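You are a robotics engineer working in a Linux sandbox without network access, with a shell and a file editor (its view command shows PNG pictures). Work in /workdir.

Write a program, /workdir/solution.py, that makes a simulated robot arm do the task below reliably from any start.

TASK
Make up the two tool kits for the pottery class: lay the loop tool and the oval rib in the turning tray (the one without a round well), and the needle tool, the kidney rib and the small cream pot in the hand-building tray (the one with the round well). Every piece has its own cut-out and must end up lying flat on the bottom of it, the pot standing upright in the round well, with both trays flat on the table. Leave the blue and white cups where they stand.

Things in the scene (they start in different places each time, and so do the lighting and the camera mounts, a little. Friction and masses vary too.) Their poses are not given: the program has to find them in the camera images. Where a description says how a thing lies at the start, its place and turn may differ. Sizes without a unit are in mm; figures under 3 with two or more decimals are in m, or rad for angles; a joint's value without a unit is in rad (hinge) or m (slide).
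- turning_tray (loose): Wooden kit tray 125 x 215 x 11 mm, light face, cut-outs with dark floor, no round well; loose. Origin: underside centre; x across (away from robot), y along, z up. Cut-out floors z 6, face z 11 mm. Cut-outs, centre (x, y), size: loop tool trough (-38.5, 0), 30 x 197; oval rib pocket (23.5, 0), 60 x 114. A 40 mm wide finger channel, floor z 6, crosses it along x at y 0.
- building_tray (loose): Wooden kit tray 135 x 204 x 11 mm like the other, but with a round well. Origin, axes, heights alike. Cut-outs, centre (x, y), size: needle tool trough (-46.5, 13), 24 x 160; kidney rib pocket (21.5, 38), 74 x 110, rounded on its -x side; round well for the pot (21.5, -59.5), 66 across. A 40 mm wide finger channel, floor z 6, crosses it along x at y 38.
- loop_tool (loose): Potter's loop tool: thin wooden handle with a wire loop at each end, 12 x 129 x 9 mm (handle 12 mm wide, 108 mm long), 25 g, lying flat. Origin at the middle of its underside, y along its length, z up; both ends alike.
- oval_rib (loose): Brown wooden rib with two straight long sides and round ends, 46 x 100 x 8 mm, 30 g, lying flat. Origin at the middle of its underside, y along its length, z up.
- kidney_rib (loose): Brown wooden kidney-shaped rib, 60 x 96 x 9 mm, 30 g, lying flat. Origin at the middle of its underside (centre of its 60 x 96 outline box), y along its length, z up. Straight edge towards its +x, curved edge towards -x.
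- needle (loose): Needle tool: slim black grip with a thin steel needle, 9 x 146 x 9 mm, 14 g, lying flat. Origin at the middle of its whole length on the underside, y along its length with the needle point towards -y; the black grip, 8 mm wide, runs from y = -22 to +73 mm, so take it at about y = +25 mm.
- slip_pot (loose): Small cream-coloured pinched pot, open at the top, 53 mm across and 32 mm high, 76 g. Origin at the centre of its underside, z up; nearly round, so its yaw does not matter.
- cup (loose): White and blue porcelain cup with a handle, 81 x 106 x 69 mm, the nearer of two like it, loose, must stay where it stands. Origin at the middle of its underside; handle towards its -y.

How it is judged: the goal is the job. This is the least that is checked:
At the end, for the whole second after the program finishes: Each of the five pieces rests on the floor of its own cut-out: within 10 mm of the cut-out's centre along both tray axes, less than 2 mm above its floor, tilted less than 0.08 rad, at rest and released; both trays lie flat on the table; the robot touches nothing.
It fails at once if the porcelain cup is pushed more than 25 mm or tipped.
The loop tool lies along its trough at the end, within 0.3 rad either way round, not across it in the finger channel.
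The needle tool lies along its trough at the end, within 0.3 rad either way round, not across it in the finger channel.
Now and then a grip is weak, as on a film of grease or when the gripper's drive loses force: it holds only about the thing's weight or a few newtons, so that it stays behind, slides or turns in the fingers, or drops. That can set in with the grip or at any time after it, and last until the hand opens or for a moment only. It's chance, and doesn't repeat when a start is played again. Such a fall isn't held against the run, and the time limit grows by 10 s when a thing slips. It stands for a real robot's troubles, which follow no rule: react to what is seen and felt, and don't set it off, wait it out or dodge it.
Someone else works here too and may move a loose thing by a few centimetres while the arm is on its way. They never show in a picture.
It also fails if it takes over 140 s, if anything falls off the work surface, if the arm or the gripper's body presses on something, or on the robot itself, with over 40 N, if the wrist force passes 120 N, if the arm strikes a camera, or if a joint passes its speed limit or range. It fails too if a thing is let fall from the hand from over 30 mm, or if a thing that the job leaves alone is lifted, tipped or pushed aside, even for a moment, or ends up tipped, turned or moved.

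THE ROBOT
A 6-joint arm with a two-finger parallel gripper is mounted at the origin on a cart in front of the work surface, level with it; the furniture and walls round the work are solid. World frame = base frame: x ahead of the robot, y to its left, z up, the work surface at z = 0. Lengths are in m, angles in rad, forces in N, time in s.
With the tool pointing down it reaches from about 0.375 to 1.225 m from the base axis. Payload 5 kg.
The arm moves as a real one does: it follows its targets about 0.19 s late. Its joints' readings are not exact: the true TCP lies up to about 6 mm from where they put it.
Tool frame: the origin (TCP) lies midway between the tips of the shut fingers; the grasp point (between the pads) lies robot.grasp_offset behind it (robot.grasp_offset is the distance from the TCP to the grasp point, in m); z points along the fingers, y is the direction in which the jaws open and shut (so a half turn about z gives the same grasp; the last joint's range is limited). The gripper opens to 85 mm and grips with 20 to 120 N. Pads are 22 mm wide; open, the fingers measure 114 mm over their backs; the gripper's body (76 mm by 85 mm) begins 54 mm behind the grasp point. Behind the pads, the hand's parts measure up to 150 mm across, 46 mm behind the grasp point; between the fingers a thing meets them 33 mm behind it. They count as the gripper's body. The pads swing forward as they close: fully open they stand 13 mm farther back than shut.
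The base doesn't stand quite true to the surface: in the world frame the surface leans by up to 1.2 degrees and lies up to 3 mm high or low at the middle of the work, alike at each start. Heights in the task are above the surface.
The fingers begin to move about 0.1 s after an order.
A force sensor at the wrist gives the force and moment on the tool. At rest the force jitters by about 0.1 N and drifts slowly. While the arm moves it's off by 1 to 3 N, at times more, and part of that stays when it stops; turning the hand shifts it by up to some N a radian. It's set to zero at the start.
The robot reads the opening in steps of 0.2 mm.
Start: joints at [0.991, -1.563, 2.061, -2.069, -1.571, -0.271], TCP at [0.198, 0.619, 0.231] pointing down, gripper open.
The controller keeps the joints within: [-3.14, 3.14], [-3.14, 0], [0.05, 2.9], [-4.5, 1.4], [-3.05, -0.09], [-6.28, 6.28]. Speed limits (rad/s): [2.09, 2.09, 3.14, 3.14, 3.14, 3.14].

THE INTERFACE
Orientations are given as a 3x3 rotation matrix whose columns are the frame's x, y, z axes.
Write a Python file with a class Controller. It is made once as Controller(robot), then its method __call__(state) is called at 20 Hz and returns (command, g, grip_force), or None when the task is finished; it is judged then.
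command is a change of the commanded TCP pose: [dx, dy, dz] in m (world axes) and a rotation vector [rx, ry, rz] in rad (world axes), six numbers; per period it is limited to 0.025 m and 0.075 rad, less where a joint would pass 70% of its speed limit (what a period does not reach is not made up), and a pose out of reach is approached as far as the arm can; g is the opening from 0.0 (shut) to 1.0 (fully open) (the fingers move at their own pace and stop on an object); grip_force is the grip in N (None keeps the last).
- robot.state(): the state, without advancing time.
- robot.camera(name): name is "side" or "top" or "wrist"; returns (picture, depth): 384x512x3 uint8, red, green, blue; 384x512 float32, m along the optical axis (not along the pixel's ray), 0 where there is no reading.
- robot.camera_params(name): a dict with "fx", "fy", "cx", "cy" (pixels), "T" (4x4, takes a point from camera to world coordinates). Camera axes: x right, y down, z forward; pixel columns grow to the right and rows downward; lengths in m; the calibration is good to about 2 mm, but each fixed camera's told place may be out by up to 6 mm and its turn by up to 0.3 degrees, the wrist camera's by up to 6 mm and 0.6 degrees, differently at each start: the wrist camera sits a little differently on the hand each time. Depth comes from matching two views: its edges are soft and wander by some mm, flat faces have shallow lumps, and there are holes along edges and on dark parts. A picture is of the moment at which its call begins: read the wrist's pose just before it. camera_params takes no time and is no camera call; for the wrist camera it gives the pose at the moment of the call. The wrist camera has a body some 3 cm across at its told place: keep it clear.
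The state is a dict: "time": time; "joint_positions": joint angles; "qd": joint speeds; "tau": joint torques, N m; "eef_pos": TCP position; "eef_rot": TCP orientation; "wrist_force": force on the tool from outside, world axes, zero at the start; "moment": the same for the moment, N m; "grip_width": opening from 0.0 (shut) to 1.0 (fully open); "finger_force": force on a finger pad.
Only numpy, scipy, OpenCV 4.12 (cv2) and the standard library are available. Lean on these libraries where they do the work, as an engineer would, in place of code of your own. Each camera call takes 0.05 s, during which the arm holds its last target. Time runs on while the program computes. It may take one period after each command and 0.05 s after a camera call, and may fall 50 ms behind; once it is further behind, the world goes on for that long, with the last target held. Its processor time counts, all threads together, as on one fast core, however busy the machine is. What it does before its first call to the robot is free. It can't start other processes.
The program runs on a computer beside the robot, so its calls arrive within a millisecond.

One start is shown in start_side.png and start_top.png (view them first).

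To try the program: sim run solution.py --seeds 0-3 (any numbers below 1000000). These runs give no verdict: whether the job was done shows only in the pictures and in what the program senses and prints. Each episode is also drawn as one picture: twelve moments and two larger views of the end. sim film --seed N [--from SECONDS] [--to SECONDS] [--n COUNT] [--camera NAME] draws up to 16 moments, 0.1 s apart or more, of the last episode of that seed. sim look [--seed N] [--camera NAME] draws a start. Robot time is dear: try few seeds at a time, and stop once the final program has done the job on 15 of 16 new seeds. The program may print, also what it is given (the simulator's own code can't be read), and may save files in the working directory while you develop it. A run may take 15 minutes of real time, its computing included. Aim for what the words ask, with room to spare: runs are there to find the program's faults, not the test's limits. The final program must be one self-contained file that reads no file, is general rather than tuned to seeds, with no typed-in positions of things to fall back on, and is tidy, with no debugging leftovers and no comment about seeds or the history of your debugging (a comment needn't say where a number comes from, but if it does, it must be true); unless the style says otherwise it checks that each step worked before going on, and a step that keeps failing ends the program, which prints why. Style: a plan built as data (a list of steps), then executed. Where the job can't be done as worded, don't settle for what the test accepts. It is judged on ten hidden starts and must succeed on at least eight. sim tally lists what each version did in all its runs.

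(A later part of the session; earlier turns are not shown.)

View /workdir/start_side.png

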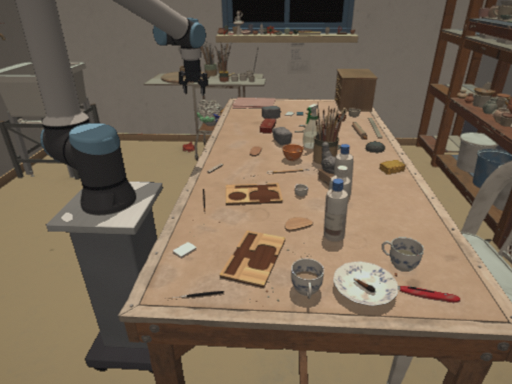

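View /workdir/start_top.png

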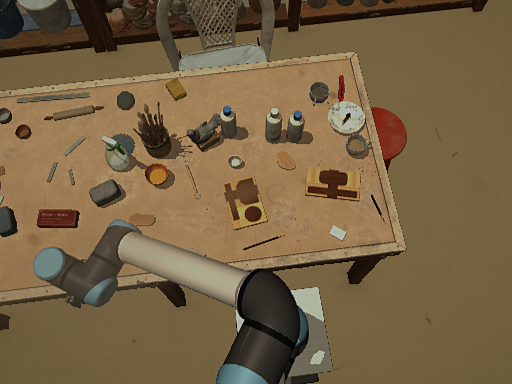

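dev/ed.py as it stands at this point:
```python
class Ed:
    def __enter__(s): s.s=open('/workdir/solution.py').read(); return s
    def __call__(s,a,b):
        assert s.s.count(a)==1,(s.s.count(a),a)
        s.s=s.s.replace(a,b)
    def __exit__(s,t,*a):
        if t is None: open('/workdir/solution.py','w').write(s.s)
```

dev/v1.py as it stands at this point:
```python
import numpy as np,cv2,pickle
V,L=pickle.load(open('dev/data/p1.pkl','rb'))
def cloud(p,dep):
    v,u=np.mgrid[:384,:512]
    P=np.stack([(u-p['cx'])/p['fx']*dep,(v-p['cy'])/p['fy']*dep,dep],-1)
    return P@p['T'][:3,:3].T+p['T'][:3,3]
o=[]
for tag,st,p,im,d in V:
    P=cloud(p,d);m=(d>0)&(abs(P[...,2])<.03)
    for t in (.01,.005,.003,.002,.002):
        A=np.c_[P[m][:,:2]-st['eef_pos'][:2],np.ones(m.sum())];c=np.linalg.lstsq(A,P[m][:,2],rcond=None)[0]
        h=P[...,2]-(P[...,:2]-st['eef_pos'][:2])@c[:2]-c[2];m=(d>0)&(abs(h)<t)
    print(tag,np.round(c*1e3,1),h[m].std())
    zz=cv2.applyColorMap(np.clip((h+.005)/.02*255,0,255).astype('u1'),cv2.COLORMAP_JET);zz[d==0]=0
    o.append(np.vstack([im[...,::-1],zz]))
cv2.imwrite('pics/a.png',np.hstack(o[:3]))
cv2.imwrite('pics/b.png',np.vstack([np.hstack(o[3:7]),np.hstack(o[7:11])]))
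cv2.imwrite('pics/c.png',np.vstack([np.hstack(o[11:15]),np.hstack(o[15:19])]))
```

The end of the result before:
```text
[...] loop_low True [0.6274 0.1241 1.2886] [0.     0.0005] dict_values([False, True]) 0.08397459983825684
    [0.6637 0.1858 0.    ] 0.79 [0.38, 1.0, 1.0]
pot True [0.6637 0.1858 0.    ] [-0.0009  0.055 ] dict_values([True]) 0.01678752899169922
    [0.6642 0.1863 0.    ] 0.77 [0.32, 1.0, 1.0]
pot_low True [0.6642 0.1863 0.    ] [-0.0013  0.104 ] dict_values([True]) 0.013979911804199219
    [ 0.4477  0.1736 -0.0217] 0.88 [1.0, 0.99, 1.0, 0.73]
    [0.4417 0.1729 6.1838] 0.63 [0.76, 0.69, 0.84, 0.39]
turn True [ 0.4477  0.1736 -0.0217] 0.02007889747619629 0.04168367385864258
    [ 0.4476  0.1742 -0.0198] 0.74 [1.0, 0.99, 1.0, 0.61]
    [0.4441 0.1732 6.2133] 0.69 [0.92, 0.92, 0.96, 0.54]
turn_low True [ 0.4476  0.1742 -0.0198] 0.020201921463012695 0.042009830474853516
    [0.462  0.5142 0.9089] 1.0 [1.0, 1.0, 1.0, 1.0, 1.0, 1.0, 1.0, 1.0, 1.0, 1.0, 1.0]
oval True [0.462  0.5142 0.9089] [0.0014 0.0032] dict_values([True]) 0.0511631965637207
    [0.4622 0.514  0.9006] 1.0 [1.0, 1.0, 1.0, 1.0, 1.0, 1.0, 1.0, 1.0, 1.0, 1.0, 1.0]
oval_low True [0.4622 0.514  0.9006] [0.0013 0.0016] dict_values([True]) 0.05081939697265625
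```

```bash
cd /workdir/dev; python3 - <<'E'
from ed import Ed
with Ed() as r:
    r('''        evidence = [self.above(level, support + piece.height + 0.018)]
''','''        evidence = [self.above(level, support + piece.height + 0.018, piece.widen)]
''')
    r('''    def above(self, level, ceiling):
        """Evidence: +1 above level, -1 below it, 0 where unseen or over ceiling."""
        evidence = np.clip((self.heights - level) / 0.0015, -1, 1)
''','''    def crests(self, radius):
        """The heights with every ridge widened by radius, in mm."""
        return cv2.dilate(self.heights * self.known, disc(radius))

    def above(self, level, ceiling, widen=0):
        """Evidence: +1 above level, -1 below it, 0 where unseen or over ceiling."""
        evidence = np.clip((self.crests(widen) - level) / 0.0015, -1, 1)
''')
    r("piece.rise - 0.002, np.inf)]","piece.rise - 0.002, np.inf, piece.widen)]")
    r('''        self.crest = 0.028''','''        self.widen = 2 if self.round else 0          # its rim is thin and not quite a circle
        self.crest = 0.028''')
    r('''        if piece.round:
            angles = np.linspace(0, 2 * np.pi, 36, endpoint=False)
            points = 24 * np.c_[np.cos(angles), np.sin(angles)]
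        else:
            points = np.vstack([p for _, sign, p in piece.template.regions if sign > 0])
            if piece.width < 0.02:
                points = points[points[:, 0] == 0]
        crest = self.read(cv2.dilate(self.heights * self.known, disc(4 if piece.round else 2)),
                          pose, points, 0)
''','''        points = np.vstack([p for _, sign, p in piece.template.regions if sign > 0])
        widen = 5 if piece.round else 0
        if piece.width < 0.02:      # a rod is highest along its axis
            points, widen = np.unique(points * (0, 1), axis=0), 2
        crest = self.read(self.crests(widen), pose, points, 0)
''')
    r('''        if underside > FLOOR + (0.003 if piece.round else 0.0018) or tilt > 0.04 + 0.06 * piece.round:
''','''        max_gap, max_tilt = (0.003, 0.2) if piece.round else (0.0018, 0.04)   # the rim is uneven
        if underside > FLOOR + max_gap or tilt > max_tilt:
''')
E
cat > tail.py <<'E'


# ======== development harness
import pickle, time as _time, os
np.set_printoptions(precision=4, suppress=True, linewidth=200)
_Base = Controller
class _Rec:
    def __init__(s, r): s.r = r; s.views = []; s.c = None
    def state(s): s.st = s.r.state(); return s.st
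    def camera_params(s, n): s.p = s.r.camera_params(n); return s.p
    def camera(s, n):
        im, d = s.r.camera(n); c = s.c; h = c.arm.hold
        s.views.append((c.tag, s.st, s.p, im, d, c.camera_shift.copy(), h and (h.piece.name, h.pose.copy(), h.tcp_height, h.width), {k.name: v.copy() for k, v in c.poses.items()}))
        return im, d
class Controller(_Base):
    def __init__(s, robot):
        rec = _Rec(robot); rec.c = s; s.tag = ''; s.log = []
        super().__init__(rec)
    def __call__(s, st):
        try: out = super().__call__(st)
        except Exception:
            import traceback; traceback.print_exc(); out = None
        s.log.append((st['time'], s.tag, s.arm.pose, st['eef_pos'], st['wrist_force'], st['grip_width'] * 85, st['finger_force'], s.arm.opening))
        if out is None:
            name = '/workdir/dev/data/run_%d.pkl' % int(s.robot.views[0][2]['fx'] * 1000)
            print(name); pickle.dump((s.robot.views, s.log), open(name, 'wb'))
        return out
    def sight_held(s, v):
        b = s.arm.hold.pose.copy(); super().sight_held(v); d = s.arm.hold.pose - b
        s.say('   held %s moved %s w=%.1f F=%.0f' % (s.arm.hold.piece.name, np.round(d * [1e3, 1e3, 57.3], 1), s.arm.width * 1e3, s.arm.state['finger_force']))
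    def fault(s, p, ch):
        f = super().fault(p, ch)
        if s.tag[:4] != 'pick' and ch.found[p]:
            d = compose(invert(s.seat_pose(p)), s.poses[p]); d[2] = 0 if p.round else wrap(d[2], np.pi)
            s.say('   %s %s off %s rest %s' % (s.tag, p.name, np.round(d * [1e3, 1e3, 57.3], 1), np.round(np.array(ch.rest_of(p, s.poses[p])) * [1e3, 1], 3)))
        return f
    def choose_grip(s, p, ch, u):
        r = super().choose_grip(p, ch, u)
        s.say('   grip %s at %s tips %.1f open %.0f under %.1f clear %.0f' % (p.name, r[0], r[1] * 1e3, r[2] * 1e3, u * 1e3, 1e3 * s.obstacles.clearance(r[0], 0, hand_shape(r[2]))))
        return r
def _wrap(n):
    f = getattr(_Base, n)
    def g(s, *a):
        s.tag = n + (' ' + a[0].name if a else '')
        r = yield from f(s, *a)
        if n in ('survey', 'touch_table'): s.say('%s done shift %s %s' % (n, s.camera_shift * 1e3, {k.name: v for k, v in s.poses.items()} if n == 'survey' else ''))
        return r
    setattr(Controller, n, g)
for _n in ('survey', 'touch_table', 'pick', 'place', 'check', 'inspect', 'withdraw'): _wrap(_n)
_fd = Arm.feel_down
def _feel(s, h, *a):
    r = yield from _fd(s, h, *a)
    if r is not None: print('            contact at %.1f, aim %.1f' % (r * 1e3, h * 1e3))
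    return r
Arm.feel_down = _feel
E
cd ..; python3 dev/off1.py | grep -v '^    '|tail -14;python3 dev/off1.py | grep -B1 '^pot'; cat solution.py dev/tail.py > dev/dbg.py; sim run dev/dbg.py --seeds 0
```

```text
needle True [ 0.5775 -0.3076  3.788 ] [-0.0003  0.0102] dict_values([True]) 0.08622145652770996
needle_low True [ 0.5777 -0.3069  3.7959] [-0.0005  0.011 ] dict_values([True]) 0.09006047248840332
kidney True [ 0.6761 -0.2514  1.0229] [0.0005 0.003 ] dict_values([True, True]) 0.11746048927307129
kidney_low True [ 0.6759 -0.2505  1.0156] [0.0005 0.0007] dict_values([True, True]) 0.1175546646118164
build True [ 0.5709 -0.0837  1.4313] 0.021973371505737305 0.04490256309509277
build_low True [ 0.5702 -0.083   1.4294] 0.020957231521606445 0.04500317573547363
loop True [0.628  0.1235 1.293 ] [0.     0.0033] dict_values([True, True]) 0.09239888191223145
loop_low True [0.6274 0.1241 1.2886] [0.     0.0005] dict_values([False, True]) 0.08885335922241211
pot True [0.6633 0.1861 0.    ] [-0.0008  0.051 ] dict_values([True]) 0.01701974868774414
pot_low True [0.6642 0.1861 0.    ] [-0.0012  0.0963] dict_values([True]) 0.019701242446899414
turn True [ 0.4477  0.1736 -0.0217] 0.021291017532348633 0.04309487342834473
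turn_low True [ 0.4476  0.1742 -0.0198] 0.020081281661987305 0.04327273368835449
oval True [0.462  0.5142 0.9089] [0.001  0.0035] dict_values([True]) 0.04989886283874512
oval_low True [0.4622 0.514  0.9006] [0.001  0.0022] dict_values([True]) 0.051561832427978516
    [ 0.8305 -0.4239  0.    ] 0.0 [-0.2, 1.0, -0.19]
pot [0.6658 0.1933 0.    ] 0.06360435485839844
--
    [0.6784 0.1433 0.    ] 0.0 [-0.6, 1.0, 0.84]
pot True [0.6633 0.1861 0.    ] [-0.0008  0.051 ] dict_values([True]) 0.016190528869628906
--
    [0.6892 0.1499 0.    ] 0.0 [-0.56, 0.97, 0.8]
pot_low True [0.6642 0.1861 0.    ] [-0.0012  0.0963] dict_values([True]) 0.018899202346801758
seed 0: ran (76.77 s, 4.82 s of it while the program computed)
  peaks (forces smoothed over 0.04 s; joint_speed as a share of its limit): {'wrist_N': 13.49, 'joint_speed': 0.56}
  printed:
       5.2 s  survey done shift [ 3.5675 -2.0972  0.    ] {'turning tray': array([0.4469, 0.17  , 6.2455]), 'hand-building tray': array([ 0.5699, -0.0842,  1.4352]), 'loop tool': array([0.6231, 0.1244, 1.2917]), 'oval rib': array([0.4608, 0.5135, 0.9251]), 'needle tool': array([ 0.5778, -0.3091,  3.7898]), 'kidney rib': array([ 0.6735, -0.2505,  1.0181]), 'pot': array([0.6644, 0.1863, 0.    ])}
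                contact at 0.2, aim -9.0
      13.0 s  touch_table done shift [ 3.5675 -2.0972 -0.157 ] 
      14.9 s     grip loop tool at [0.6273 0.1244 2.8611] tips 1.3 open 34 under 0.0 clear 7
      18.1 s     held loop tool moved [ 1.1  0.2 -0.4] w=10.0 F=41
      19.9 s     held loop tool moved [ 0.2  0.1 -0.4] w=10.0 F=41
      22.4 s     check loop tool loop tool off [ 0.6 -1.1  1.1] rest [6.217 0.   ]
      24.1 s     grip oval rib at [0.4624 0.5144 2.4844] tips 1.3 open 66 under 0.0 clear 86
      26.4 s  pick oval rib: the piece slipped out of the fingers
      27.3 s     grip oval rib at [0.4622 0.5142 2.4837] tips 1.3 open 66 under 0.0 clear 86
      30.1 s     held oval rib moved [ 0.4  0.4 -1.1] w=43.6 F=41
      31.9 s     held oval rib moved [-0.3 -0.7  1.4] w=43.6 F=41
      34.5 s     check oval rib oval rib off [-0.8  0.8 -0.1] rest [7.052 0.001]
      36.5 s     grip needle tool at [ 0.5935 -0.3273  2.2209] tips 1.3 open 30 under 0.0 clear 27
      39.8 s     held needle tool moved [-0.5  0.1 -0.7] w=7.5 F=41
      42.3 s     held needle tool moved [ 0.4 -0.2  0.5] w=7.5 F=41
      44.8 s     check needle tool needle tool off [ 0.4 -1.7 -0.5] rest [5.559 0.012]
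      46.2 s     grip kidney rib at [ 0.6742 -0.2483 -0.5568] tips 1.3 open 78 under 0.0 clear 19
      49.1 s     held kidney rib moved [-1.7 -0.3 -0.3] w=57.2 F=43
      51.2 s     held kidney rib moved [ 0.2 -0.1  0.4] w=57.2 F=43
      53.8 s     check kidney rib kidney rib off [-0.7 -1.9 -0.2] rest [6.551 0.001]
      55.9 s     grip pot at [ 0.6626  0.1896 -1.7056] tips 9.3 open 78 under 0.0 clear 6
      59.6 s  pick pot: the piece has turned or slid in the fingers
      63.5 s     grip pot at [ 0.6632  0.1891 -1.7056] tips 9.3 open 78 under 0.0 clear 5
      67.2 s     held pot moved [ 1.2 -0.6  0. ] w=47.9 F=41
      68.8 s     held pot moved [ 0.3 -0.2  0. ] w=47.9 F=41
      71.3 s     check pot pot off [ 0.1 -2.1  0. ] rest [5.723 0.082]
      72.6 s     inspect needle tool off [ 0.7 -0.6 -0.5] rest [5.651 0.01 ]
      72.6 s     inspect kidney rib off [-0.3 -1.7  0.4] rest [6.498 0.003]
      72.6 s     inspect pot off [ 0.5 -2.9  0. ] rest [4.652 0.1  ]
      74.9 s     inspect loop tool off [0.7 1.  1.2] rest [6.246 0.004]
      74.9 s     inspect oval rib off [-0.7  2.3  0.5] rest [6.995 0.009]
      75.5 s  both kits are made up
    /workdir/dev/data/run_354004.pkl
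seed 0 drawn, picture: /workdir/pics/film_3_0.png
1 run
```

View /workdir/pics/film_3_0.png

```bash
cd /workdir; cat > dev/show.py <<'E'
import sys,pickle,numpy as np,cv2
V,L=pickle.load(open(sys.argv[1],'rb'));a,b=float(sys.argv[2]),float(sys.argv[3])
o=[]
for v in V:
    if a<=v[1]['time']<=b:
        im=v[3][...,::-1].copy();cv2.putText(im,'%.1f %s'%(v[1]['time'],v[0]),(5,20),0,.6,(255,255,255),2);o.append(im)
o=o[:20]
while len(o)%4:o.append(o[0]*0)
cv2.imwrite('pics/a.png',np.vstack([np.hstack(o[i:i+4]) for i in range(0,len(o),4)]))
E
cat > dev/log.py <<'E'
import sys,pickle,numpy as np
np.set_printoptions(precision=1,suppress=True)
V,L=pickle.load(open(sys.argv[1],'rb'));a,b=float(sys.argv[2]),float(sys.argv[3])
for t,tag,p,e,f,w,ff,o in L:
    if a<=t<=b: print('%.2f'%t,tag,'h %.1f'%(p[2]*1e3),e*1e3,f,'w %.1f ff %.1f o %.0f'%(w,ff,o*1e3))
E
python3 dev/show.py dev/data/run_354004.pkl 40 80; python3 dev/log.py dev/data/run_354004.pkl 25.2 26.6
```

View /workdir/pics/a.png

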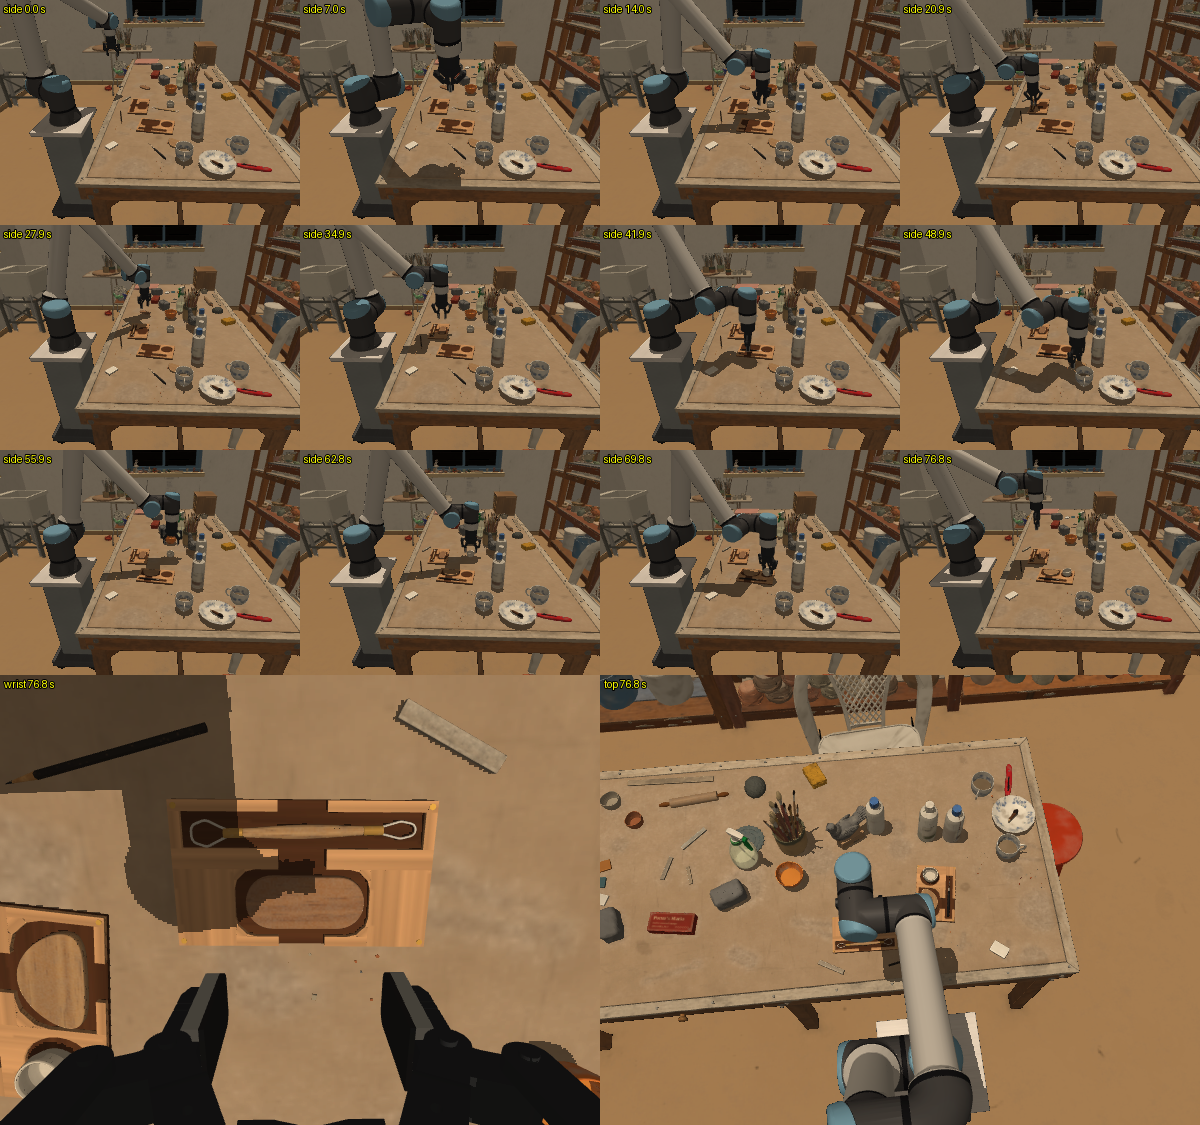

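```text
25.23 pick oval rib h -0.6 [462.3 514.3   6.2] [-1.4 -1.1 -0. ] w 66.0 ff 0.0 o 66
25.28 pick oval rib h -1.1 [462.3 514.3   5.2] [-1.7 -0.9  0.2] w 66.0 ff 0.0 o 66
25.33 pick oval rib h -1.1 [462.3 514.3   4.3] [-2.  -0.4 -0.1] w 66.0 ff 0.0 o 66
25.38 pick oval rib h -1.1 [462.4 514.4   3.5] [-1.7 -0.4 -0.1] w 66.0 ff 0.0 o 66
25.43 pick oval rib h -1.1 [462.4 514.3   2.8] [-1.5 -0.3  0. ] w 66.0 ff 0.0 o 66
25.48 pick oval rib h -1.1 [462.3 514.3   2.4] [-1.5 -0.4  0.1] w 66.0 ff 0.0 o 66
25.53 pick oval rib h -1.1 [462.3 514.3   2.1] [-1.7 -0.6  0.3] w 66.0 ff 0.0 o 66
25.58 pick oval rib h -1.1 [462.4 514.3   1.9] [-1.3 -0.6  0. ] w 66.0 ff 0.0 o 37
25.63 pick oval rib h -1.1 [462.4 514.4   1.8] [-1.6 -0.7  0.3] w 66.0 ff 0.0 o 37
25.68 pick oval rib h -1.1 [462.4 514.4   1.7] [-1.7 -0.4  0.2] w 66.0 ff 0.0 o 37
25.73 pick oval rib h -1.1 [462.4 514.4   1.7] [-1.6 -0.6  0.4] w 60.1 ff 0.0 o 37
25.78 pick oval rib h -1.1 [462.4 514.4   1.7] [-1.5 -0.4  0.4] w 52.9 ff 0.0 o 37
25.83 pick oval rib h -1.1 [462.4 514.4   1.7] [-1.5 -0.6  0.4] w 45.6 ff 0.0 o 37
25.88 pick oval rib h -1.1 [462.7 514.6   2. ] [-2.3 -0.6  3.9] w 43.6 ff 40.6 o 37
25.93 pick oval rib h -1.1 [462.6 514.6   2. ] [-2.  -0.7  5.3] w 43.6 ff 40.8 o 37
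25.98 pick oval rib h -0.5 [462.6 514.6   2. ] [-2.1 -0.5  5.4] w 43.6 ff 40.8 o 37
26.03 pick oval rib h 0.8 [462.6 514.6   2. ] [-1.2 -0.5  2.4] w 43.6 ff 40.9 o 37
26.08 pick oval rib h 2.7 [462.6 514.5   2. ] [-1.5 -0.3  1.5] w 43.6 ff 40.9 o 37
26.13 pick oval rib h 5.3 [462.4 514.4   2.1] [-1.7 -0.7 -0.6] w 44.7 ff 10.9 o 37
26.18 pick oval rib h 8.5 [462.3 514.3   2.7] [-1.9 -0.7 -0.5] w 45.2 ff 1.7 o 37
26.23 pick oval rib h 12.4 [462.3 514.3   3.8] [-1.8 -0.7 -0.6] w 45.2 ff 1.0 o 37
26.28 pick oval rib h 16.9 [462.3 514.3   5.4] [-1.9 -0.1 -0.7] w 45.2 ff 0.7 o 37
26.33 pick oval rib h 21.4 [462.3 514.3   7.7] [-1.4 -0.9 -0.5] w 45.2 ff 0.3 o 37
26.38 pick oval rib h 25.2 [462.3 514.3  10.5] [-1.8 -1.6 -0.5] w 43.1 ff 0.0 o 37
26.43 pick oval rib h 26.4 [462.3 514.3  13.9] [-1.6 -1.6 -0.4] w 37.4 ff 0.0 o 37
26.48 pick oval rib h 28.8 [462.4 514.3  17.7] [-1.5 -0.5  0.4] w 37.0 ff 0.0 o 37
26.53 pick oval rib h 32.3 [462.4 514.4  21.3] [-1.3 -0.1 -0.2] w 37.0 ff 0.0 o 37
26.58 pick oval rib h 37.1 [462.5 514.4  24.4] [-1.7 -0.9  0.1] w 37.0 ff 0.0 o 37
```

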